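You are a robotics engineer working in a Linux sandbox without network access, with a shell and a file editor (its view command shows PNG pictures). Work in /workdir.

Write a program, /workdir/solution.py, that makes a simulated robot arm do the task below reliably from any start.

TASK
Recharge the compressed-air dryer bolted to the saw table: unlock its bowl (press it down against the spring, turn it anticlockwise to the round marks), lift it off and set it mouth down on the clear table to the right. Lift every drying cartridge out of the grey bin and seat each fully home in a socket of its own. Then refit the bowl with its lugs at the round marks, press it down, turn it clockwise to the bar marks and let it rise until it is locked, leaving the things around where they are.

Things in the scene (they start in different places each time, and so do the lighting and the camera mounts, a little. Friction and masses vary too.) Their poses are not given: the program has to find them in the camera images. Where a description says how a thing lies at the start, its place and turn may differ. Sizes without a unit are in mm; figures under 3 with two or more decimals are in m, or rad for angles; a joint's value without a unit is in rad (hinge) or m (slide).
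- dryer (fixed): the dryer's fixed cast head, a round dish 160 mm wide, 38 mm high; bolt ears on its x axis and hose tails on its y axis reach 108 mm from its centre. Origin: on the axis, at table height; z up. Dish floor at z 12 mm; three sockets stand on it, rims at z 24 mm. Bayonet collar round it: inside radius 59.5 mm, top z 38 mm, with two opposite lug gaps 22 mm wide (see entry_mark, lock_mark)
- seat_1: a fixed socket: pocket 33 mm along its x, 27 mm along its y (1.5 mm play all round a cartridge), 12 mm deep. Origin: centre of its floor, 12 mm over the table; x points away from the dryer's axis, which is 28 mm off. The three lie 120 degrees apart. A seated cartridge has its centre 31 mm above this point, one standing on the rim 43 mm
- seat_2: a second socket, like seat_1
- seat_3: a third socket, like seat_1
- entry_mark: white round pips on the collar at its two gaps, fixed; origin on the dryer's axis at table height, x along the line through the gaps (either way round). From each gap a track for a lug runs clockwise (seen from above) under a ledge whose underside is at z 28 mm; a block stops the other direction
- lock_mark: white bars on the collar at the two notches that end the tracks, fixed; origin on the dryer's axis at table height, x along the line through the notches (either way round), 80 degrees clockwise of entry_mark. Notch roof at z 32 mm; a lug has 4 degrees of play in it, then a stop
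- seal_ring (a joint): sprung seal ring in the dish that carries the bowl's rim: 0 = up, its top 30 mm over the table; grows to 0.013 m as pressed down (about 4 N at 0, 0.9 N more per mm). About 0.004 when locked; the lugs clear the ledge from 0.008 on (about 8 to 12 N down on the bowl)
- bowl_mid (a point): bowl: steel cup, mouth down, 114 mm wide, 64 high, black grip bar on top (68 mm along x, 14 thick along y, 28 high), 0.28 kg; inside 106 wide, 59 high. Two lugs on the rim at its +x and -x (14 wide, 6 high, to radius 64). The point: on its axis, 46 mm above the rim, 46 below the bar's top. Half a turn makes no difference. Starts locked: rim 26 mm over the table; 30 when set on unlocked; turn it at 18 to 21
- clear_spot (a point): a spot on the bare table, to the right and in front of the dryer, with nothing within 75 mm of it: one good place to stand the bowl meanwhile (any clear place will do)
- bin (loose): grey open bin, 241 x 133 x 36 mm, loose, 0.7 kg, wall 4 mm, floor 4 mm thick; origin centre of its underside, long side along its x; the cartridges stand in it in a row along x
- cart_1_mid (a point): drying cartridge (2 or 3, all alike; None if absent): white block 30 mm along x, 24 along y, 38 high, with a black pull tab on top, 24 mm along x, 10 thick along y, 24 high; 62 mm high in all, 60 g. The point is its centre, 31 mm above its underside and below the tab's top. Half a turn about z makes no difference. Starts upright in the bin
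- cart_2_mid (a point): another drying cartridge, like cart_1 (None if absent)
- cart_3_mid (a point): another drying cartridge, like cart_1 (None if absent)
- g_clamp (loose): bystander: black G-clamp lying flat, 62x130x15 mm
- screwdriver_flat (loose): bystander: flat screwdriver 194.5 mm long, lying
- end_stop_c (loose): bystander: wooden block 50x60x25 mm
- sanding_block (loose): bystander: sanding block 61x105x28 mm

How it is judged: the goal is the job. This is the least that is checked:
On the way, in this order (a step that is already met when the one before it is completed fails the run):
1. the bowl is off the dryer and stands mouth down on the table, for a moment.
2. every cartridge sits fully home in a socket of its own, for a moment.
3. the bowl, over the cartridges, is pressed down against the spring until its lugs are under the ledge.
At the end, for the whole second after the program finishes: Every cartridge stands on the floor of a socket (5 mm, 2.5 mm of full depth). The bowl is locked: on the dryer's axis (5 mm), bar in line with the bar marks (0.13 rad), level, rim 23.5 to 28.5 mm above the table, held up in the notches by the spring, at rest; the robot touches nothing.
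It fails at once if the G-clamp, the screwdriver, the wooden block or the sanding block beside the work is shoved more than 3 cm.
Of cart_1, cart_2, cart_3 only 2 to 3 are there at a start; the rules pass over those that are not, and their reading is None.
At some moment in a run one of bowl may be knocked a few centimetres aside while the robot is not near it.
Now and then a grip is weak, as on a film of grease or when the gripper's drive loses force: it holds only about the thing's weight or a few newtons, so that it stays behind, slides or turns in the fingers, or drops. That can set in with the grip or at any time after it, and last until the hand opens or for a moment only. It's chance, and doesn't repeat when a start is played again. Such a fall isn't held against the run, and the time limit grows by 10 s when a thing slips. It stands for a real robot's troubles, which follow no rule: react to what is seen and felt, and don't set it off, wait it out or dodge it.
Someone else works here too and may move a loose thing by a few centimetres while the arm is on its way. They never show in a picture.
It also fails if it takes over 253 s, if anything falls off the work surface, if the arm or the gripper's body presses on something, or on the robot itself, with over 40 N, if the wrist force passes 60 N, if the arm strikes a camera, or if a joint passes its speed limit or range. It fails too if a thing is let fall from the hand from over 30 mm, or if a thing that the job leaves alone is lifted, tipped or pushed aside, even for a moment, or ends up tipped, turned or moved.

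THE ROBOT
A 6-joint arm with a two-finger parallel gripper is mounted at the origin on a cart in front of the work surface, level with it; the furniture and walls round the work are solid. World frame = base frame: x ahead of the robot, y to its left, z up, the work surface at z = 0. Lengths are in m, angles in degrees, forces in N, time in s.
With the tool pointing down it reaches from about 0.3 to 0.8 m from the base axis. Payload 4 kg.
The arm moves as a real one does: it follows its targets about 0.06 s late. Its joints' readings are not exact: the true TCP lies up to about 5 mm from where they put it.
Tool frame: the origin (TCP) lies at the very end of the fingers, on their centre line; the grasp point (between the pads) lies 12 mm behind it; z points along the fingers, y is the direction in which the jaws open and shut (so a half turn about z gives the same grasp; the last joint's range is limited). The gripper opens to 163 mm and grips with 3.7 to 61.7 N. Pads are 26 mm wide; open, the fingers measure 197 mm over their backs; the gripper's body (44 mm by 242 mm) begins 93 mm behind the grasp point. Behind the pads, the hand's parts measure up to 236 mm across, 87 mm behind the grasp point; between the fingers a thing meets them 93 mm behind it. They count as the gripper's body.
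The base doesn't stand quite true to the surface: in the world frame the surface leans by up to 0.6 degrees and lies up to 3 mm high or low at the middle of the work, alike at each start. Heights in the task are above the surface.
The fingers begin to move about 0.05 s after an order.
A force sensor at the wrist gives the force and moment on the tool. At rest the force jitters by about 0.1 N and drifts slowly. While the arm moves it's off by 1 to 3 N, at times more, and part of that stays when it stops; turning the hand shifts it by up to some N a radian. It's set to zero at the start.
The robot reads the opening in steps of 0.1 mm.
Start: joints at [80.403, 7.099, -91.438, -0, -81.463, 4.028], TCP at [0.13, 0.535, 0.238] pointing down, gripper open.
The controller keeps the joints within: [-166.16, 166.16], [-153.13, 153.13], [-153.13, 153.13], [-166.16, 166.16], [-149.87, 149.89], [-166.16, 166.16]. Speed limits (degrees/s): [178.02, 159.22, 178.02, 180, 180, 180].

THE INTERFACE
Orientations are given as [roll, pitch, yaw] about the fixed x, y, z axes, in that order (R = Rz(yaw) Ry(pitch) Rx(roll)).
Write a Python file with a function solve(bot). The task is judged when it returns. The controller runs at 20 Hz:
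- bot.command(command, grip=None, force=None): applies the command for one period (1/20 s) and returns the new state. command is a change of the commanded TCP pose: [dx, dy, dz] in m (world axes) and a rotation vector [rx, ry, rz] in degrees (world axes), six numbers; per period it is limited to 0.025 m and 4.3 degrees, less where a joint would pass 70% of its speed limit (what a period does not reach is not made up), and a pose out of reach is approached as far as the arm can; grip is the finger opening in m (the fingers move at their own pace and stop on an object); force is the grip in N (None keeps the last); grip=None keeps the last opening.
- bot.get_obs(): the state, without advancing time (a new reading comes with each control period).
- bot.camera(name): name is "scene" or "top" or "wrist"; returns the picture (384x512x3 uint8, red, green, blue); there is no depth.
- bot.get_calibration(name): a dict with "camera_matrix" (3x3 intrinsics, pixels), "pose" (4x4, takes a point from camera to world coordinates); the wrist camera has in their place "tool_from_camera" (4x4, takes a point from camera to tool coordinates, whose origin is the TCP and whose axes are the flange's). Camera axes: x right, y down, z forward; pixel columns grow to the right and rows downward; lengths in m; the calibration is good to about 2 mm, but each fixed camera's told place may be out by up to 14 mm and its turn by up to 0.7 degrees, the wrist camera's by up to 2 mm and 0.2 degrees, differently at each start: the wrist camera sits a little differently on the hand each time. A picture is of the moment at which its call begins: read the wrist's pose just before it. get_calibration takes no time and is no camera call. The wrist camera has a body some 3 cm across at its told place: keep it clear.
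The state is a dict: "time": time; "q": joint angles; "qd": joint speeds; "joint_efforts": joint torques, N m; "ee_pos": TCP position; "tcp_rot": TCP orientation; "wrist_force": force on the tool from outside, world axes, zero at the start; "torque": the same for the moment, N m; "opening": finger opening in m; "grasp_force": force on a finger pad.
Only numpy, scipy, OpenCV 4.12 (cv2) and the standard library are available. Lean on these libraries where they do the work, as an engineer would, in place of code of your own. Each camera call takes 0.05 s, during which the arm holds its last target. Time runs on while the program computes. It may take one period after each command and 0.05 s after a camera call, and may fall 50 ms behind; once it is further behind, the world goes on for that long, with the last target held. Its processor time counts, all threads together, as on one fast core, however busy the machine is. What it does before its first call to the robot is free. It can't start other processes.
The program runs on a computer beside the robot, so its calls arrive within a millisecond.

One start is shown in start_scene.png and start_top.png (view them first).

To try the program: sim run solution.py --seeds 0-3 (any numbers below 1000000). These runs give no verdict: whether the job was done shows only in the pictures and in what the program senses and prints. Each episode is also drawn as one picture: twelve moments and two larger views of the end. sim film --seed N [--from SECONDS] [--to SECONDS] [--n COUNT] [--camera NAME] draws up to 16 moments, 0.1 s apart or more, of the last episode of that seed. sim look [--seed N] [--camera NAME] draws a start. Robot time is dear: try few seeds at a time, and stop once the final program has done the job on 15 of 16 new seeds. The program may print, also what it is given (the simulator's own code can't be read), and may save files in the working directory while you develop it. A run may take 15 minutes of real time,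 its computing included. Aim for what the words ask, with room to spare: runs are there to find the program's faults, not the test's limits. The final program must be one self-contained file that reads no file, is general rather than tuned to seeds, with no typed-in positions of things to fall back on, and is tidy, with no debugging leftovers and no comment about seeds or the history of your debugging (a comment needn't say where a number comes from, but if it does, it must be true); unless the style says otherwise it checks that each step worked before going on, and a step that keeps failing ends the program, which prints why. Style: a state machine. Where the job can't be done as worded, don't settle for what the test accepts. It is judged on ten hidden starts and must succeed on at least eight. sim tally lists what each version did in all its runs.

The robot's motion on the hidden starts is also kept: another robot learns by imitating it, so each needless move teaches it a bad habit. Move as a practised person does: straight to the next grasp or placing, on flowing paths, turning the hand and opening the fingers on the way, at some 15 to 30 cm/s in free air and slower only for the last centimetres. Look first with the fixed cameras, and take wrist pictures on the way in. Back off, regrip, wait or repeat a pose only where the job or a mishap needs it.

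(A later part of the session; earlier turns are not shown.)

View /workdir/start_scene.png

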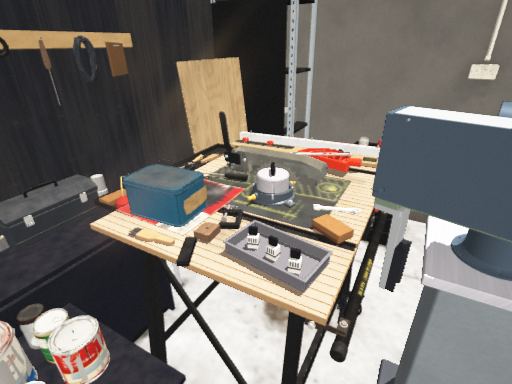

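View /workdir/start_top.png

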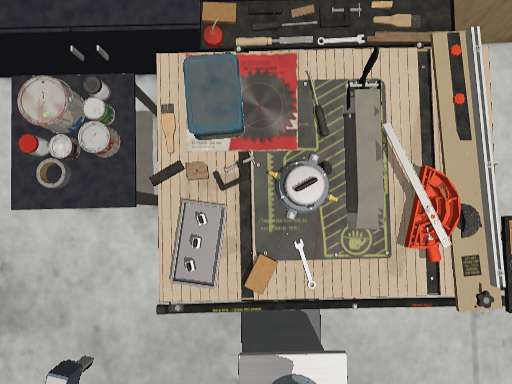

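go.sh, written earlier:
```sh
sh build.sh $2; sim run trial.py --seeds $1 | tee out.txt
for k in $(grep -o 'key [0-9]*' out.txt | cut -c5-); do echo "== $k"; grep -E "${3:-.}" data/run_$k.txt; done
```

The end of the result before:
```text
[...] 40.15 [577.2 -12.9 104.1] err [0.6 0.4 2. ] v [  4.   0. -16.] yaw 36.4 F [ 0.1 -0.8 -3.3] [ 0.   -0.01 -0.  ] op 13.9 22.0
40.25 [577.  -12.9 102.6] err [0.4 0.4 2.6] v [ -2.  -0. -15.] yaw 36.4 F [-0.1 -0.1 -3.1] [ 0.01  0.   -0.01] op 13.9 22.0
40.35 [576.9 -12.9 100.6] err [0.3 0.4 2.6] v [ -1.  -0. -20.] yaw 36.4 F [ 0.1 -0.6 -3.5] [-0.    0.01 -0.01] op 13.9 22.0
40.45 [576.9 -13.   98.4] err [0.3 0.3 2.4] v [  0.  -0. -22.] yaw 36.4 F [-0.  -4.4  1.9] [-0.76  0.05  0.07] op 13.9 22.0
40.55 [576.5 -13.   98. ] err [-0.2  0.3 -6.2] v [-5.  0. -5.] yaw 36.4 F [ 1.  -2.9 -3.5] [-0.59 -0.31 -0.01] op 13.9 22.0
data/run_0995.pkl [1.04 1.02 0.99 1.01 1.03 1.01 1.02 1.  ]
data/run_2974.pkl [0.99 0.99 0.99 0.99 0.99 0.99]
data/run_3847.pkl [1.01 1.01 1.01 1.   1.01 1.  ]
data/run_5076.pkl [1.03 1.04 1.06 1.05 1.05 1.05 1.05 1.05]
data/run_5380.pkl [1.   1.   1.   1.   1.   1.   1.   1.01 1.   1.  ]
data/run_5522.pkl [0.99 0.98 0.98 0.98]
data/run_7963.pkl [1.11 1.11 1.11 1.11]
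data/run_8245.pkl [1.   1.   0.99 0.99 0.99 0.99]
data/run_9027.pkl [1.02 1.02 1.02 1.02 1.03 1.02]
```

```bash
cd /workdir && python3 sh.py 9027:28,29,31,32,33,3,4,5; python3 tr.py 9027 40.3 42.7 2; python3 - <<'E'
from dev.u import *
d=pickle.load(open('data/inj2/run_9027.pkl','rb'))
for sp,o,g,f in d['log']:
    if 36.9<o['time']<41 and int(o['time']*20)%6==0:
        H=handpose(o); print('%.2f'%o['time'],Rot.from_matrix(H[:3,:3]@sp[:3,:3].T).as_rotvec(degrees=True).round(2),tilt_of(sp).round(2))
E
```

View /workdir/v2.png

```text
40.35 [576.9 -12.9 100.6] err [0.3 0.4 2.6] v [ -1.  -0. -20.] yaw 36.4 F [ 0.1 -0.6 -3.5] [-0.    0.01 -0.01] op 13.9 22.0
40.45 [576.9 -13.   98.4] err [0.3 0.3 2.4] v [  0.  -0. -22.] yaw 36.4 F [-0.  -4.4  1.9] [-0.76  0.05  0.07] op 13.9 22.0
40.55 [576.5 -13.   98. ] err [-0.2  0.3 -6.2] v [-5.  0. -5.] yaw 36.4 F [ 1.  -2.9 -3.5] [-0.59 -0.31 -0.01] op 13.9 22.0
40.65 [572.9 -13.1 104. ] err [ -3.8   0.2 -14.6] v [-36.  -1.  60.] yaw 36.4 F [-1.4  0.9 -5.4] [ 0.16 -0.01  0.  ] op 13.9 22.0
40.75 [574.6 -13.  121.7] err [ -2.1   0.3 -10.7] v [ 17.   0. 177.] yaw 36.4 F [-0.3 -1.  -3.3] [-0.02  0.01 -0.  ] op 13.9 22.0
40.85 [578.8 -12.9 139.4] err [ 2.2  0.5 -2.2] v [ 42.   2. 177.] yaw 36.4 F [ 0.8  1.5 -0.4] [ 0.01 -0.08  0.  ] op 13.9 22.0
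41.00 [578.1 -13.1 147.9] err [ 0.9 -0.1  6.6] v [-5. -1. 57.] yaw 36.4 F [ 0.8 -0.  -1.5] [ 0.06 -0.04 -0.  ] op 13.9 22.0
41.10 [577.8 -14.5 142.3] err [ 0.4 -1.8 11.2] v [ -3. -14. -56.] yaw 36.2 F [-0.5 -1.6 -1.4] [-0.07 -0.01 -0.01] op 13.9 22.0
41.20 [577.6 -12.9 128.9] err [ 0.1 -0.2  7.3] v [  -2.   16. -134.] yaw 36.2 F [ 1.2 -0.7 -2.2] [ 0.06 -0.07 -0.01] op 13.9 22.0
41.30 [577.  -12.2 115.7] err [-0.5  0.5  1.6] v [  -6.    7. -132.] yaw 36.4 F [ 0.8 -0.5 -2.9] [ 0.12 -0.1  -0.01] op 13.9 22.0
41.40 [576.5 -13.5 108.6] err [-1.  -0.9 -0.3] v [ -6. -14. -71.] yaw 36.4 F [-0.4 -2.1 -3.7] [ 0.01 -0.11  0.  ] op 13.9 22.0
41.50 [576.7 -12.1 106.5] err [-0.9  0.5 -0.2] v [  2.  14. -21.] yaw 36.4 F [-0.1  0.2 -4. ] [ 0.13 -0.1  -0.01] op 13.9 22.0
41.60 [577.4 -12.2 106.9] err [-0.2  0.4  1.5] v [ 7. -1.  4.] yaw 36.4 F [ 0.9 -0.4 -3.3] [ 0.05 -0.13 -0.  ] op 13.9 22.0
41.70 [578.5 -12.3 106.9] err [0.9 0.4 3.4] v [11. -1. -0.] yaw 36.4 F [-0.7 -0.9 -3.7] [ 0.08 -0.09 -0.  ] op 13.9 22.0
41.80 [579.5 -12.2 106.7] err [2.  0.4 3.6] v [10.  0. -2.] yaw 36.4 F [ 0.6 -0.7 -3.3] [ 0.08 -0.11  0.01] op 13.9 22.0
41.90 [579.2 -12.3 106. ] err [1.7 0.4 3.4] v [-3. -0. -7.] yaw 36.5 F [ 0.  -0.8 -3. ] [ 0.07 -0.11  0.  ] op 13.9 22.0
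42.00 [578.2 -12.3 104.8] err [0.7 0.3 2.5] v [-10.  -1. -13.] yaw 36.5 F [-0.2 -0.5 -3.2] [ 0.09 -0.09  0.  ] op 13.9 22.0
42.10 [578.  -12.3 103.2] err [0.4 0.3 3. ] v [ -3.  -0. -15.] yaw 36.5 F [ 0.4 -0.4 -3. ] [ 0.07 -0.1  -0.01] op 13.9 22.0
42.20 [577.9 -12.3 100.7] err [0.4 0.3 2.5] v [ -0.   0. -25.] yaw 36.5 F [ 0.2 -0.5 -3.6] [ 0.05 -0.11 -0.01] op 13.9 22.0
42.30 [577.5 -12.3  98.1] err [-0.1  0.3  1.8] v [ -5.  -0. -26.] yaw 36.5 F [ 0.1 -0.4 -3.3] [ 0.08 -0.11  0.  ] op 13.9 22.0
42.40 [577.5 -12.4  96.1] err [-0.1  0.2  1.8] v [  0.  -1. -21.] yaw 36.5 F [-0.1  0.4 -3.2] [ 0.07 -0.11 -0.01] op 13.9 22.0
42.50 [577.4 -12.8  94.3] err [-0.1 -0.2  2.1] v [ -0.  -4. -17.] yaw 36.5 F [-2.2 -2.   0.7] [-0.18  0.36  0.04] op 13.9 22.0
42.60 [577.3 -12.9  92.9] err [-0.2 -0.3 -2.1] v [ -1.  -1. -14.] yaw 36.4 F [-1.7 -2.2  0.9] [-0.24  0.26  0.05] op 13.9 22.0
42.70 [577.3 -12.9  93.1] err [-0.2 -0.3 -2. ] v [-0.  0.  2.] yaw 36.4 F [ 0.1 -0.5  0.1] [ 0.05 -0.06 -0.01] op 26.0 0.0
37.20 [-0.    0.03 -0.13] [ 0. -0.]
37.50 [ 0.01  0.14 -0.08] [ 0. -0.]
37.80 [-0.01 -0.04 -0.08] [ 0. -0.]
38.10 [ 0.04  0.22 -0.06] [ 0. -0.]
38.40 [ 0.02 -0.   -0.06] [ 0. -0.]
38.70 [ 0.02 -0.29  0.04] [ 0. -0.]
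39.30 [0.02 0.   0.08] [-0.  0.]
39.90 [0.02 0.08 0.02] [-0.01  0.01]
40.20 [ 0.03 -0.05  0.02] [-0.01  0.01]
40.50 [ 0.02 -0.02  0.04] [-0.01  0.01]
40.80 [0.02 0.05 0.04] [-0.01  0.01]
```

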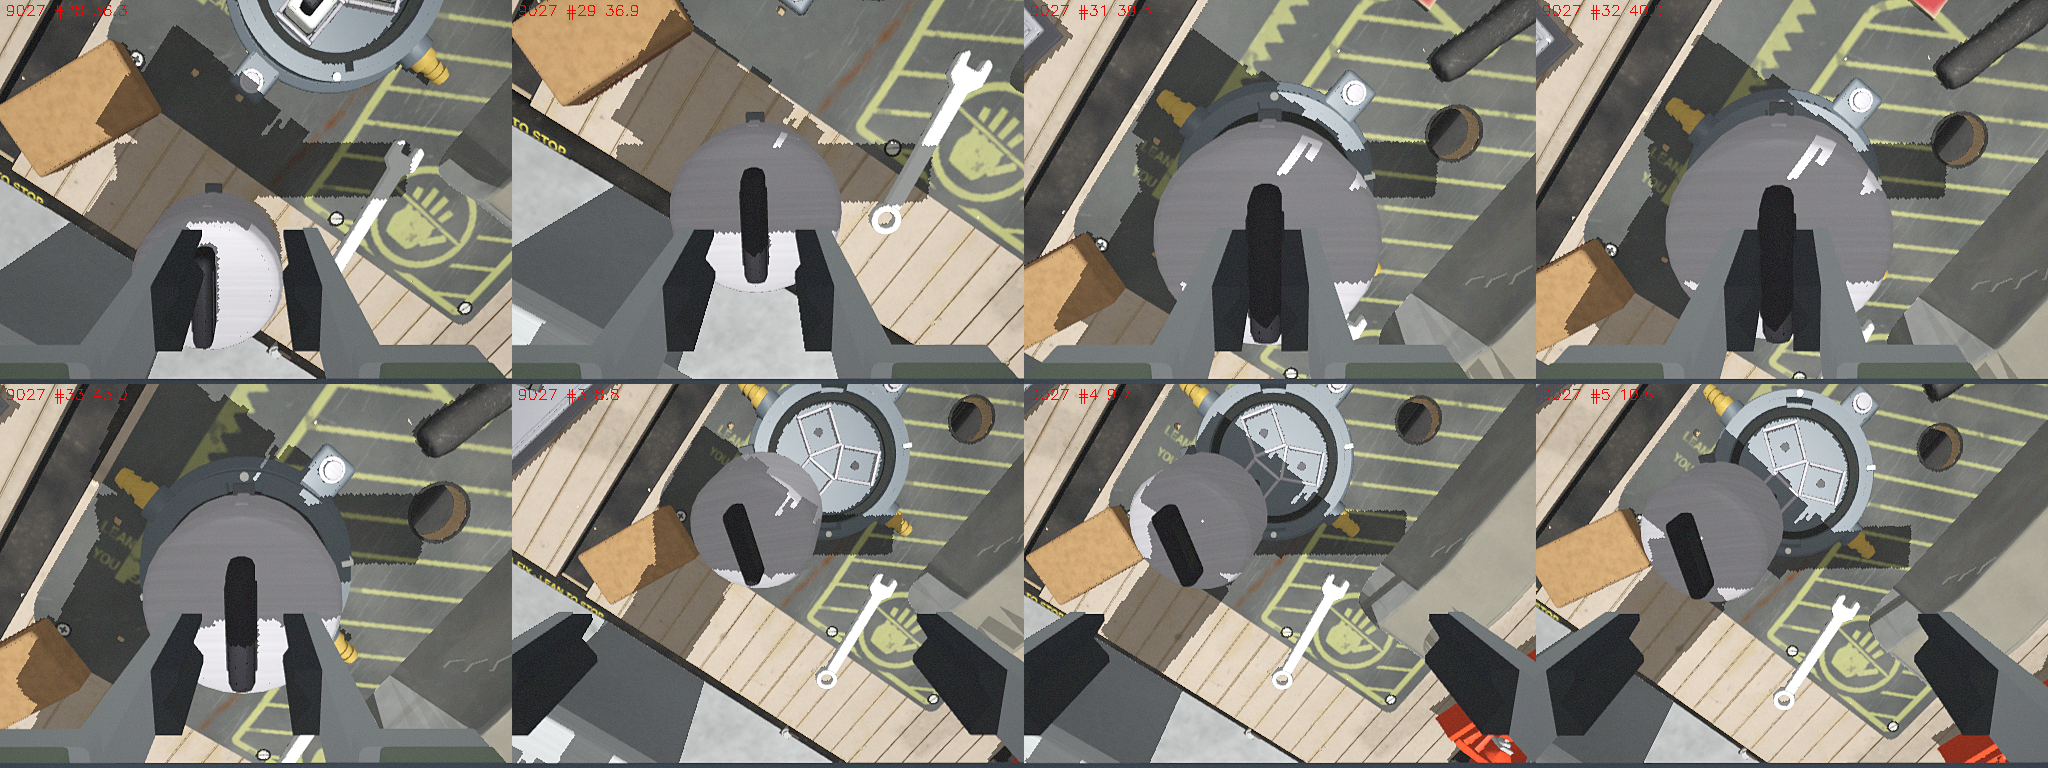

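```bash
cd /workdir && python3 - <<'E'
from dev.u import *
d=pickle.load(open('data/inj2/run_9027.pkl','rb')); ims=[]
def hv(p):
    v=View(p['img'],p['cal']['camera_matrix'],frame(d['shift'])@FLIP@p['cal']['tool_from_camera']); v.hide(fingers(p['obs']['opening']),frame()); v.hidden[345:]=1; return v
for i in (7,31,32):
    v=hv(d['pics'][i]); 
    for x in (0,0.002,0.004,-0.002):
        m=fit([v],BOWL,frame((x,0,-0.0667)),(3,.1,.3,.05,.1,.1),(4,2)); print(i,show(m))
    m=fit([v],BOWL,frame((0,0,-0.0667)),(3,.1,3,.05,3,.1),(4,3,2,2)); print(i,'free',show(m))
    ims.append(draw(v,BOWL,frame((0,0,-0.0667)),2,150))
for i,pose in ((28,frame((.3484,-.0678,-.0043),34.4)),(29,frame((.3465,-.0677,-.0045),36.2))):
    v=mkview(d['pics'][i],d['shift']); ims.append(draw(v,BOWL,pose,2,150))
    print(show(fit([v],BOWL,pose,(10,10,.7,.05,.05,10),(8,6,4,2))), show(fit([v],BOWL,pose,(10,10,5,5,5,10),(8,6,4,2))))
save('v.png',grid(ims,3))
E
```

View /workdir/v.png

```text
7 0.51 [ -0.7   0.  -66.7] yaw 0.0 tilt [-0.  0.]
7 0.42 [  1.1  -0.  -66.7] yaw -0.0 tilt [ 0. -0.]
7 0.26 [  3.8   0.  -66.7] yaw 0.0 tilt [-0.  0.]
7 0.50 [ -0.7   0.  -66.7] yaw 0.0 tilt [-0.  0.]
7 free 0.68 [ -0.8   0.  -69. ] yaw 0.0 tilt [-0.  -0.1]
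31 0.77 [ -0.1   0.  -66.7] yaw 0.0 tilt [-0. -0.]
31 0.77 [ -0.    0.  -66.7] yaw 0.0 tilt [-0. -0.]
31 0.19 [  3.3  -0.  -66.7] yaw -0.0 tilt [ 0. -0.]
31 0.77 [ -0.1   0.  -66.7] yaw 0.0 tilt [-0. -0.]
31 free 0.79 [  0.1   0.  -66.8] yaw 0.0 tilt [-0.  -0.3]
32 0.42 [  0.4  -0.  -66.7] yaw -0.0 tilt [ 0. -0.]
32 0.30 [  1.7  -0.  -66.7] yaw -0.0 tilt [ 0. -0.]
32 0.43 [  3.5  -0.  -66.7] yaw -0.0 tilt [ 0. -0.]
32 0.40 [ -0.    0.  -66.7] yaw 0.0 tilt [-0.  0.]
32 free 0.77 [  4.    0.  -66.9] yaw 0.0 tilt [-0.  -3.5]
0.54 [348.5 -67.7  -4.2] yaw 34.4 tilt [-0. -0.] 0.61 [349.9 -66.9  -2.1] yaw 34.4 tilt [ 0.4 -0.7]
0.64 [346.5 -67.6  -4.5] yaw 36.2 tilt [0. 0.] 0.71 [347.1 -66.6  -4.4] yaw 36.1 tilt [ 0.9 -0.6]
```

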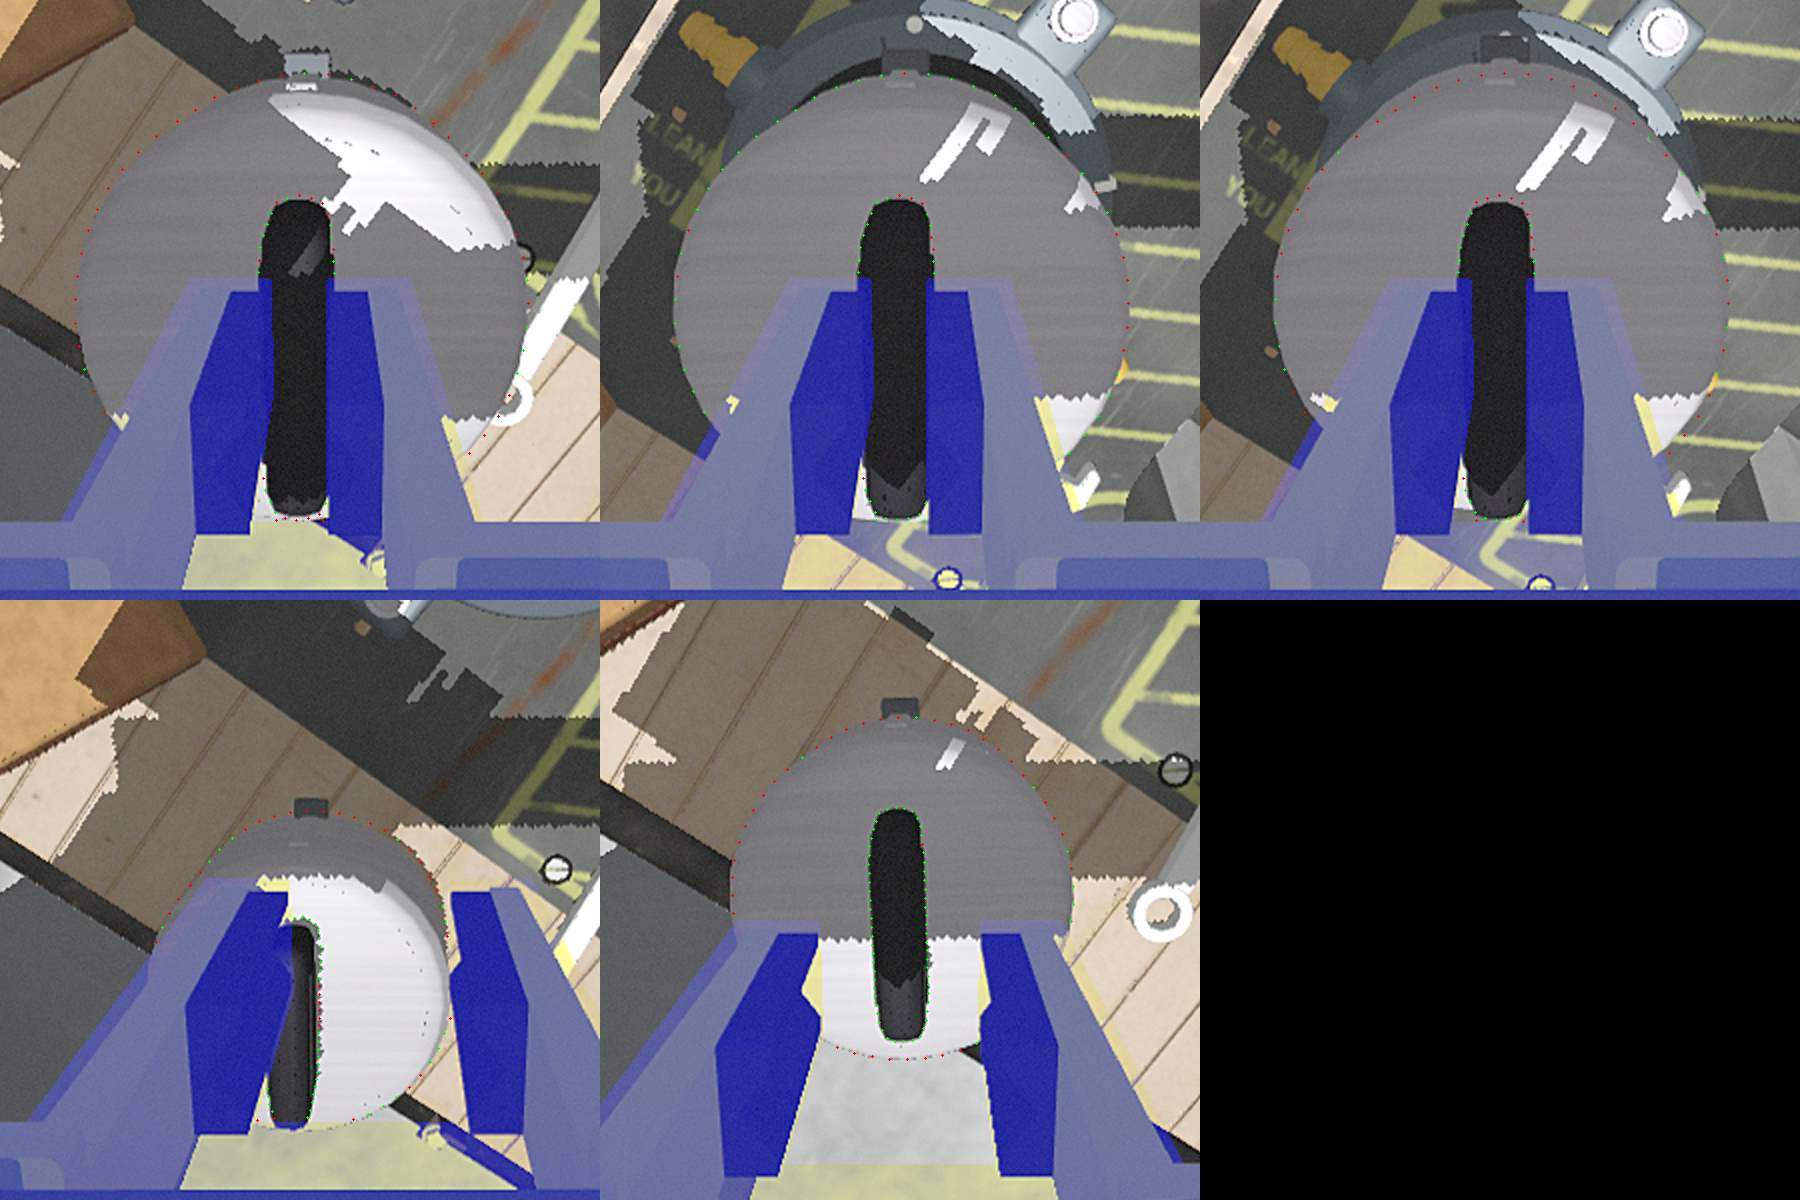

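```bash
cd /workdir && cp dev/vision.py dev/vision_old.py && python3 - <<'E'
p='dev/vision.py'; s=open(p).read()
s=s.replace('''    line = view.sample(view.grey, pixels[:, None] + edges.normals[:, None] * steps[:, None])
    fall = line[:, :-2] - line[:, 2:]
    fall = np.where(edges.shades[:, None] == 0, np.abs(fall), fall * edges.shades[:, None])
''','''    pixels = pixels[:, None] + edges.normals[:, None] * steps[:, None]
    line, colour = view.sample(view.grey, pixels), view.sample(view.rgb, pixels).astype(np.float32)
    warmth = colour[..., 0] - colour[..., 2]
    fall, warming = line[:, :-2] - line[:, 2:], np.maximum(warmth[:, 2:] - warmth[:, :-2] - 4, 0)
    fall = np.where(edges.shades[:, None] == 0, np.hypot(fall, warming), fall * edges.shades[:, None])
''')
s=s.replace('''def fallen_cartridges(''','''def settled(views, shape, match, ground):
    """A cartridge's match put flat on the ground if that fits about as well: stereo depth is coarse."""
    turn = moved_to(match.pose, (0, 0, 0))
    axis = np.abs(turn[2, :3]).argmax()
    levelling = Rotation.align_vectors([(0, 0, 1)], [turn[:3, axis] * np.sign(turn[2, axis])])[0]
    turn[:3, :3] = levelling.as_matrix() @ turn[:3, :3]
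    pose, centre = turn @ frame((0, 0, -0.025)), middle(match.pose)
    height = ground(centre) - apply(pose, points_of(shape))[:, 2].min()
    pose[:3, 3] += views[0].back_project(views[0].project(centre), height)
    flat = fit(views, shape, pose, (5, 5, 1.5, *LEVEL, 10), (4, 2, 2))
    note("flat", flat, None, round(match.score, 2))  # DEV
    return flat if flat.score > match.score - 0.08 else match


def fallen_cartridges(''')
s=s.replace("    return distinct(found, 0.04)\n","    return [settled(views, shape, match, ground) for match in distinct(found, 0.04)]\n")
open(p,'w').write(s)

p='dev/control.py'; s=open(p).read()
s=s.replace("        self.rests = np.zeros(2, int)  # periods for which the place and the turn have stood still\n","        self.clipped = False          # whether the controller may have cut an order short\n")
old=s[s.index("    def catch_up(self):"):s.index("    def step(self, lead=0):")]
s=s.replace(old,'''    def catch_up(self):
        """Once the arm is calm, order again any turn that was cut short at a joint's speed limit."""
        pace = np.abs(self.state["qd"] / JOINT_SPEEDS).max()
        self.clipped |= pace > 0.66
        if self.clipped and pace < 0.06 and self.turning() < 0.05:
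            note("CATCH turn")  # DEV
            self.sent[:3, :3], self.clipped = self.pose[:3, :3], False

''')
s=s.replace("COLLISION_FORCE = 42.0\n","COLLISION_FORCE = 42.0\nJOINT_SPEEDS = np.array([178, 159, 178, 180, 180, 180])\n")
s=s.replace("MAX_MISHAPS = 6\n","MAX_MISHAPS, MAX_VISITS = 6, 16           # of any one state\n")
s=s.replace("        self.mishaps = Counter()\n","        self.mishaps, self.visits = Counter(), Counter()\n")
s=s.replace('''            note("> " + name)  # DEV
''','''            note("> " + name)  # DEV
            self.visits[name] += 1
            if self.visits[name] > MAX_VISITS:
                print(f"Stopped: {name} has been done {MAX_VISITS} times without getting on.")
                return
''')
s=s.replace('''        grasp = goal()[2, 3] + (3 * MM if standing else 6 * MM)
        touched = arm.lower(grasp, grasp + 2 * MM, 0.02, touch=4.0)''','''        grasp = max(goal()[2, 3], self.table + CUP_HEIGHT - 2 * MM) + (4.5 * MM if standing else 7 * MM)
        touched = arm.lower(grasp, grasp + 2 * MM, 0.02, touch=4.0)''')
open(p,'w').write(s)
E
cat > t_reg.py <<'E'
from dev.u import *
import dev.vision_old as O, dev.vision as N, glob
for f in sorted(glob.glob('data/run_*.pkl')):
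    d=pickle.load(open(f,'rb')); out=[]
    for n in d['notes']:
        w=n.replace('[',' ').replace(']',' ').split()
        if len(w)>7 and w[2] in('bowl','locked'):
            v=mkview(d['pics'][int(w[1][1:])],d['shift']); pose=frame(np.array(w[4:7],float)/1000,float(w[7][1:]))
            a,b=[M.fit([v],BOWL,pose,(10,10,1,.05,.05,15)) for M in (O,N)]
            out.append('%.2f>%.2f(%.1f)'%(a.score,b.score,length(a.pose[:3,3]-b.pose[:3,3])*1000))
    print(f,' '.join(out[:9]))
E
python3 t_reg.py
sed -i 's/ground=lambda p: dry\[2\]+(0.024 if gap(p,dry)<.08 else 0.002)/ground=lambda p: dry[2]+(0.024 if gap(p,dry)<.08 else 0.004)/' t_fall.py
OMP_NUM_THREADS=1 python3 t_fall.py inj1/run_0995:{7,12,23,31,33} inj1/run_2974:{14,16} inj2/run_5076:{11,25,27} inj2/run_5380:{19,27,29,31,41,43} | cut -c1-220 | awk '/==|->/{print;next}'
```

```text
data/run_0995.pkl 0.86>0.86(0.0) 0.87>0.87(0.0) 0.81>0.82(0.1) 0.87>0.90(0.1) 0.87>0.87(0.0) 0.86>0.86(0.0)
data/run_2974.pkl 0.58>0.58(0.0) 0.90>0.90(0.0) 0.64>0.75(0.3) 0.92>0.93(0.1) 0.72>0.83(0.1) 0.81>0.87(0.0) 0.80>0.81(0.1) 0.83>0.88(0.1)
data/run_3847.pkl 0.71>0.71(0.0) 0.86>0.87(0.0) 0.86>0.93(0.3) 0.84>0.88(0.1) 0.90>0.91(0.0)
data/run_5076.pkl 0.83>0.83(0.0) 0.94>0.94(0.0) 0.95>0.95(0.0) 0.97>0.97(0.0) 0.82>0.92(0.1) 0.76>0.92(0.2) 0.74>0.93(0.4) 0.75>0.95(0.4) 0.73>0.94(0.3)
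data/run_5380.pkl 0.78>0.78(0.1) 0.86>0.86(0.0) 0.85>0.92(0.1) 0.85>0.91(0.1) 0.86>0.92(0.9) 0.88>0.95(0.2) 0.84>0.93(0.8) 0.89>0.93(0.2) 0.83>0.93(0.5)
data/run_5522.pkl 0.92>0.92(0.0) 0.95>0.96(0.0)
data/run_7963.pkl 0.69>0.69(0.0) 0.93>0.93(0.0) 0.80>0.95(0.1) 0.84>0.96(0.0) 0.93>0.93(0.0)
data/run_8245.pkl 0.68>0.67(0.0) 0.88>0.88(0.0) 0.85>0.92(0.1) 0.90>0.95(0.0) 0.79>0.83(0.0) 0.91>0.94(0.0) 0.29>0.27(0.1) 0.19>0.19(1.4) 0.84>0.89(0.1)
data/run_9027.pkl 0.92>0.92(0.0) 0.93>0.93(0.0) 0.26>0.21(1.3) 0.09>0.07(1.0) 0.58>0.65(0.7) 0.65>0.88(0.2) 0.89>0.90(0.0) 0.87>0.89(0.0) 0.90>0.90(0.0)
== inj1/run_0995:7
  -> ['0.91 [508.8 310.6   1.1] yaw -176.1 tilt [0. 0.]', '0.83 [572.2 316.7   0.9] yaw 13.5 tilt [0. 0.]'] 5.96
== inj1/run_0995:12
  -> [] 5.14
== inj1/run_0995:23
  -> [] 5.62
== inj1/run_0995:31
  -> ['0.91 [515.8 298.6   9.4] yaw -92.0 tilt [57.5 -1. ]'] 4.91
== inj1/run_0995:33
  -> ['0.89 [517.6 328.7  15.5] yaw -92.5 tilt [89.9 -4. ]'] 5.01
== inj1/run_2974:14
  -> ['0.88 [525.8  10.4  32.5] yaw 40.3 tilt [68.6 58.2]', '0.85 [487.  -17.8  10.8] yaw 173.2 tilt [2.3 2.6]'] 4.96
== inj1/run_2974:16
  -> ['0.96 [446.8 242.   12. ] yaw 162.9 tilt [-86.   26.5]'] 5.63
== inj2/run_5076:11
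  -> ['0.85 [545.4 245.6  13. ] yaw 141.4 tilt [-70.4  56.1]'] 5.22
== inj2/run_5076:25
  -> ['0.86 [545.8 245.3  13. ] yaw 141.2 tilt [-70.1  56.4]'] 4.13
== inj2/run_5076:27
  -> ['0.95 [482.8 244.7  12.3] yaw 161.8 tilt [-85.5  28.1]'] 4.34
== inj2/run_5380:19
  -> ['0.93 [590.5  80.   36.4] yaw -0.7 tilt [ 90.  -24.9]', '0.86 [532.1  60.9  10.7] yaw 154.1 tilt [-0.3 -1.8]'] 4.74
== inj2/run_5380:27
  -> ['0.75 [547.1 308.6  12.2] yaw -15.1 tilt [ 86.9 -23.5]'] 5.49
== inj2/run_5380:29
  -> ['0.81 [531.9 322.9  12.3] yaw -14.0 tilt [ 87.3 -21.8]'] 5.19
== inj2/run_5380:31
  -> ['0.83 [532.1 315.6   2.9] yaw -17.3 tilt [ 73.1 -22.9]'] 5.43
== inj2/run_5380:41
  -> ['0.83 [532.6 317.8   0.3] yaw -16.6 tilt [ 70.2 -21.3]'] 5.83
== inj2/run_5380:43
  -> ['0.84 [532.6 317.3   3.4] yaw -17.1 tilt [ 74.1 -23.2]'] 5.7
```

```bash
cd /workdir && python3 - <<'E'
from dev.u import *
d=pickle.load(open('data/inj2/run_5380.pkl','rb')); ims=[]; S=any_shade(CARTRIDGE)
for i,pose in ((31,frame((.5321,.3156,.0029),-17.3,(73.1,-22.9))),(41,frame((.5326,.3178,.0003),-16.6,(70.2,-21.3)))):
    views=[mkview(d['pics'][k],d['shift']) for k in (i,i+1)]
    m=fit(views,S,pose,(10,10,10,12,12,12),(2,2)); print(show(m))
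    f=settled(views,S,Match(0.1,m.pose),lambda p:0.0007); print(show(f))
    ims+=[draw(v,S,q.pose,6,38) for q in (m,f) for v in views]
save('v.png',grid(ims,4))
E
```

View /workdir/v.png

```text
0.82 [532.2 315.7   2.1] yaw -17.2 tilt [ 72.7 -22.8]
    flat 0.73 [532.3 316.5  12.4] yaw -17.2 tilt [ 86.  -26.6] 0.1
0.73 [532.3 316.5  12.4] yaw -17.2 tilt [ 86.  -26.6]
0.85 [533.  318.5   2. ] yaw -16.0 tilt [ 72.9 -22.4]
    flat 0.76 [533.  319.5  12.2] yaw -16.6 tilt [ 86.2 -25.7] 0.1
0.76 [533.  319.5  12.2] yaw -16.6 tilt [ 86.2 -25.7]
```

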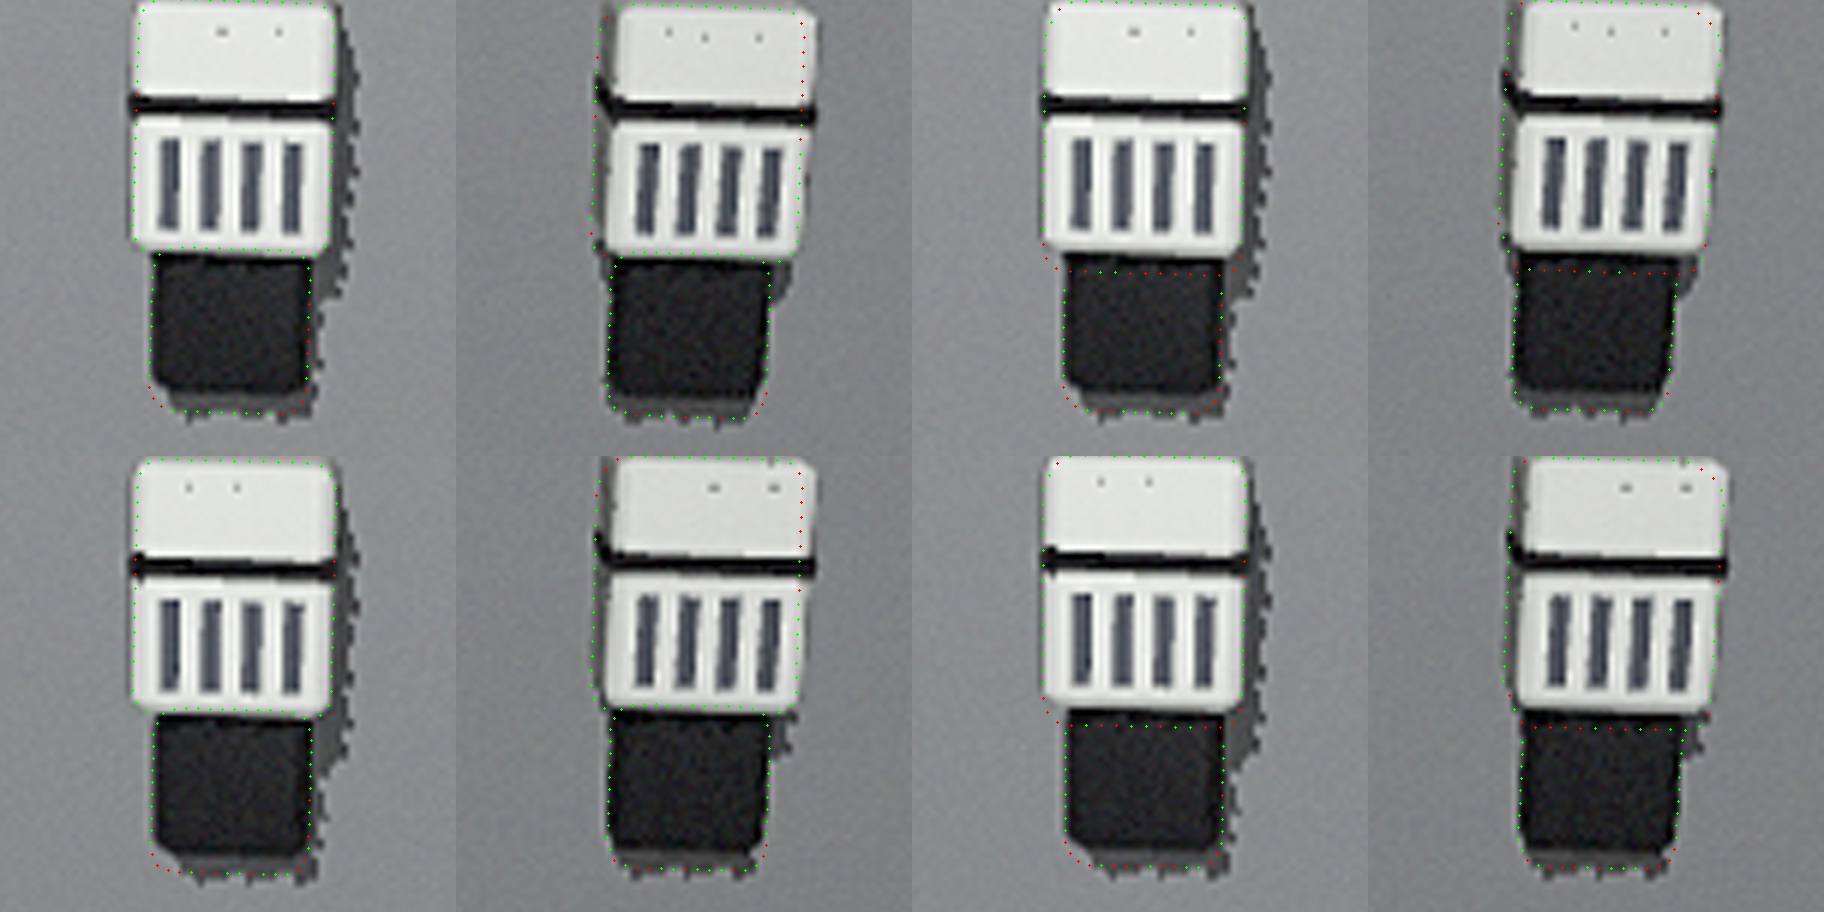

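```bash
cd /workdir && sed -i 's/flat.score > match.score - 0.08/flat.score > match.score - 0.16/' dev/vision.py && OMP_NUM_THREADS=1 python3 t_fall.py inj1/run_0995:31 inj1/run_2974:14 inj2/run_5380:{19,31,41} | cut -c1-220 | awk '/==|->/{print;next}'
cat > scen.json <<'E'
{"5076": [["seat_cartridge",1,"z>0.10",6],["lock",1,"yaw<-40",14]],
 "5380": [["seat_cartridge",2,"d<0.085",6],["refit_bowl",1,"z>0.11",6]]}
E
sh go.sh 1-2 dev/inj.py '\*\*\*|found|INJECT|>|grasps|put|CATCH|fallen 0.[789]|flat'
```

```text
== inj1/run_0995:31
  -> ['0.91 [515.8 298.6   9.4] yaw -92.0 tilt [57.5 -1. ]'] 5.76
== inj1/run_2974:14
  -> ['0.88 [525.8  10.4  32.5] yaw 40.3 tilt [68.6 58.2]', '0.85 [487.  -17.8  10.8] yaw 173.2 tilt [2.3 2.6]'] 6.13
== inj2/run_5380:19
  -> ['0.93 [590.5  80.   36.4] yaw -0.7 tilt [ 90.  -24.9]', '0.86 [532.1  60.9  10.7] yaw 154.1 tilt [-0.3 -1.8]'] 6.46
== inj2/run_5380:31
  -> ['0.73 [532.3 316.5  12.5] yaw -17.2 tilt [ 86.  -26.6]'] 6.49
== inj2/run_5380:41
  -> ['0.73 [532.9 319.4  12.4] yaw -16.6 tilt [ 86.2 -25.7]'] 5.65
seed 1: ran (80.03 s, 7.18 s of it while the program computed)
  peaks (forces smoothed over 0.04 s; joint_speed as a share of its limit): {'wrist_N': 16.77, 'joint_speed': 0.6}; upsets: ['bowl knocked at 35.9 s']
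  printed:
    key 5076
    13.1 s, seat_cartridge: it slipped out of the fingers
    64.9 s, lock: the bowl doesn't turn with the hand
    68.1 s, find_bowl: the bowl isn't to be seen mouth down
    70.6 s, find_bowl: the bowl isn't to be seen mouth down
    Done: 3 cartridges seated, bowl locked.
seed 2: ran (93.41 s, 8.81 s of it while the program computed)
  peaks (forces smoothed over 0.04 s; joint_speed as a share of its limit): {'wrist_N': 35.8, 'joint_speed': 0.61}; upsets: ['bowl knocked at 42.6 s']
  printed:
    key 5380
    19.5 s, seat_cartridge: it slipped out of the fingers
    26.2 s, fetch_cartridge: the fingers shut to 0 mm, not 24 mm
    32.9 s, put_in_bin: it slipped out of the fingers
    39.7 s, fetch_cartridge: the fingers shut to 0 mm, not 24 mm
    81.1 s, refit_bowl: it slipped out of the fingers
    Done: 3 cartridges seated, bowl locked.
seed 1 drawn, picture: /workdir/pics/film_22_1.png
seed 2 drawn, picture: /workdir/pics/film_22_2.png
2 run
== 5076
 0.00 #-1 > survey 
 0.15 #0 > grip_on_dryer 
 4.15 #2 > unlock 
 6.40 #2 > park_bowl 
 9.00 #3 > choose 
 9.25 #4 > take_cartridge 
12.20 #6 > seat_cartridge 
12.65 #6 INJECT [0.5573 0.2444 0.1022]
*** 13.1 s, seat_cartridge: it slipped out of the fingers
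13.10 #6 > find_cartridge 
16.28 #8 fallen 0.93 [566.  244.8  11.5] y167.8 lean 64 axis[0.16 0.89 0.43] x[-0.98  0.19 -0.03] 0.94
16.82 #8 flat 0.44 [565.9 246.3  12.9] y172.9 lean 90 axis[0.12 0.99 0.  ] x[-0.99  0.12 -0.  ] 0.93
16.82 #8 > choose 
16.82 #8 > take_cartridge 
18.87 #10 > seat_cartridge 
22.42 #13 > choose 
22.52 #14 > take_cartridge 
25.17 #16 > seat_cartridge 
28.77 #19 > choose 
28.87 #20 > find_cartridge 
32.31 #22 fallen 0.90 [565.5 244.2  12.1] y171.7 lean 65 axis[0.18 0.89 0.42] x[-0.98  0.18  0.05] 1.05
32.98 #22 flat 0.58 [565.1 240.1  12.8] y172.9 lean 90 axis[0.12 0.99 0.  ] x[-0.99  0.12 -0.  ] 0.9
32.98 #22 > fetch_cartridge 
32.98 #22 grasps [(np.float64(12.5), 0), (np.float64(-0.8), 0), (np.float64(-1.3), 0), (np.float64(-1.3), 0), (np.float64(-1.3), 0), (np.float64(-1.8), 0)]
35.67 #22 > put_in_bin 
38.17 #22 put 1.00 [483.1 247.1  12.2] y160.0 lean 90 axis[ 0.34  0.94 -0.  ] x[-0.94  0.34  0.  ] -0.0006
38.73 #22 > find_cartridge 
41.92 #24 fallen 0.96 [482.4 246.2  10.8] y159.9 lean 88 axis[0.32 0.95 0.03] x[-0.95  0.32 -0.02] 1.13
42.51 #24 flat 0.95 [482.5 246.2  12.3] y161.4 lean 90 axis[ 0.32  0.95 -0.  ] x[-0.95  0.32 -0.  ] 0.96
42.51 #24 > fetch_cartridge 
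46.11 #24 > put_in_bin 
50.26 #24 put 1.00 [491.1 270.8   2.1] y160.0 0.0016
50.81 #24 > take_cartridge 
53.56 #26 > seat_cartridge 
57.01 #29 > choose 
57.01 #29 > take_bowl 
60.46 #31 > refit_bowl 
63.51 #33 > lock 
64.76 #33 INJECT [0.5526 0.0374 0.0829]
*** 64.9 s, lock: the bowl doesn't turn with the hand
64.86 #33 > find_bowl 
68.78 #35 found 0.00 
*** 68.1 s, find_bowl: the bowl isn't to be seen mouth down
68.78 #35 > find_bowl 
71.51 #37 found 0.00 
*** 70.6 s, find_bowl: the bowl isn't to be seen mouth down
71.51 #37 > find_bowl 
74.68 #39 found 0.94 [551.4  38.5  19. ] y-6.3 
74.68 #39 > grip_on_dryer 
76.53 #41 > lock 
77.93 #41 > check_lock 
*** Done: 3 cartridges seated, bowl locked.
== 5380
 0.00 #-1 > survey 
 0.16 #0 > grip_on_dryer 
 4.16 #2 > unlock 
 6.41 #2 > park_bowl 
 9.06 #3 > choose 
 9.31 #4 > take_cartridge 
12.31 #6 > seat_cartridge 
15.71 #9 > choose 
15.81 #10 > take_cartridge 
18.06 #13 > seat_cartridge 
19.06 #14 INJECT [0.5808 0.1185 0.1312]
*** 19.5 s, seat_cartridge: it slipped out of the fingers
19.51 #14 > find_cartridge 
22.28 #16 fallen 0.90 [574.2  78.2  34.7] y-107.9 lean 89 axis[-0.3  -0.95  0.02] x[-0.01 -0.02 -1.  ] 1.05
22.96 #16 flat 0.90 [574.4  78.3  35.6] y-107.9 lean 90 axis[-0.31 -0.95  0.  ] x[-0. -0. -1.] 0.9
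22.96 #16 > fetch_cartridge 
22.96 #16 grasps [(np.float64(-0.8), 1), (np.float64(-1.2), 2), (np.float64(-1.7), 2), (np.float64(-1.7), 2), (np.float64(-5.8), 1), (np.float64(-23.5), 1)]
*** 26.2 s, fetch_cartridge: the fingers shut to 0 mm, not 24 mm
26.21 #16 > find_cartridge 
29.40 #18 fallen 0.92 [578.2  81.   36.3] y-119.3 lean 91 axis[-0.5  -0.87 -0.02] x[ 0.02  0.02 -1.  ] 1.13
30.09 #18 flat 0.89 [578.1  81.   35.4] y-119.7 lean 90 axis[-0.5  -0.87 -0.  ] x[ 0. -0. -1.] 0.92
30.09 #18 > fetch_cartridge 
30.09 #18 grasps [(np.float64(13.0), 1), (np.float64(10.9), 1), (np.float64(0.2), 1), (np.float64(-0.3), 1), (np.float64(-1.1), 1), (np.float64(-1.5), 2)]
32.79 #18 > put_in_bin 
*** 32.9 s, put_in_bin: it slipped out of the fingers
32.94 #18 > find_cartridge 
35.92 #20 fallen 0.92 [573.6  82.2  34.9] y-112.2 lean 90 axis[-0.39 -0.92 -0.  ] x[ 0.01 -0.   -1.  ] 1.02
36.62 #20 flat 0.92 [573.5  82.4  35.4] y-112.7 lean 90 axis[-0.39 -0.92 -0.  ] x[ 0. -0. -1.] 0.92
36.62 #20 > fetch_cartridge 
36.62 #20 grasps [(np.float64(10.9), 1), (np.float64(-0.3), 1), (np.float64(-0.6), 1), (np.float64(-1.1), 1), (np.float64(-1.5), 2), (np.float64(-2.0), 2)]
*** 39.7 s, fetch_cartridge: the fingers shut to 0 mm, not 24 mm
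39.73 #20 > find_cartridge 
42.80 #22 fallen 0.87 [577.6  81.   36.2] y-114.9 lean 91 axis[-0.43 -0.9  -0.02] x[ 0.02  0.01 -1.  ] 1.07
43.45 #22 flat 0.90 [577.5  80.9  35.4] y-115.3 lean 90 axis[-0.43 -0.9  -0.  ] x[ 0.  0. -1.] 0.87
43.45 #22 > fetch_cartridge 
43.45 #22 grasps [(np.float64(13.0), 1), (np.float64(11.0), 1), (np.float64(-0.2), 1), (np.float64(-1.0), 1), (np.float64(-1.4), 2), (np.float64(-1.9), 2)]
46.90 #22 > put_in_bin 
50.05 #22 put 1.00 [547.4 312.   15.6] y-105.5 lean 90 axis[-0.27 -0.96 -0.  ] x[ 0. -0. -1.] 0.0001
50.60 #22 > choose 
50.60 #22 > take_cartridge 
52.45 #24 > seat_cartridge 
56.10 #27 > choose 
56.20 #28 > find_cartridge 
59.77 #30 fallen 0.85 [546.5 312.6  12.1] y-106.6 lean 88 axis[-0.27 -0.96  0.03] x[-0.02 -0.02 -1.  ] 1.13
60.47 #30 flat 0.84 [546.  312.3  15.2] y-105.3 lean 90 axis[-0.26 -0.96 -0.  ] x[-0.  0. -1.] 0.85
60.47 #30 > fetch_cartridge 
67.07 #30 > put_in_bin 
71.27 #30 put 1.00 [524.4 292.6   1.3] y-105.9 0.0008
71.82 #30 > take_cartridge 
74.17 #32 > seat_cartridge 
77.52 #35 > choose 
77.52 #35 > take_bowl 
80.27 #37 > refit_bowl 
80.67 #37 INJECT [ 0.4392 -0.1421  0.1131]
*** 81.1 s, refit_bowl: it slipped out of the fingers
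81.12 #37 > find_bowl 
84.01 #39 found 0.95 [ 449.9 -113.6   -4.8] y15.1 
84.01 #39 > take_bowl 
85.86 #41 > refit_bowl 
88.71 #43 > lock 
91.31 #43 > check_lock 
*** Done: 3 cartridges seated, bowl locked.
```

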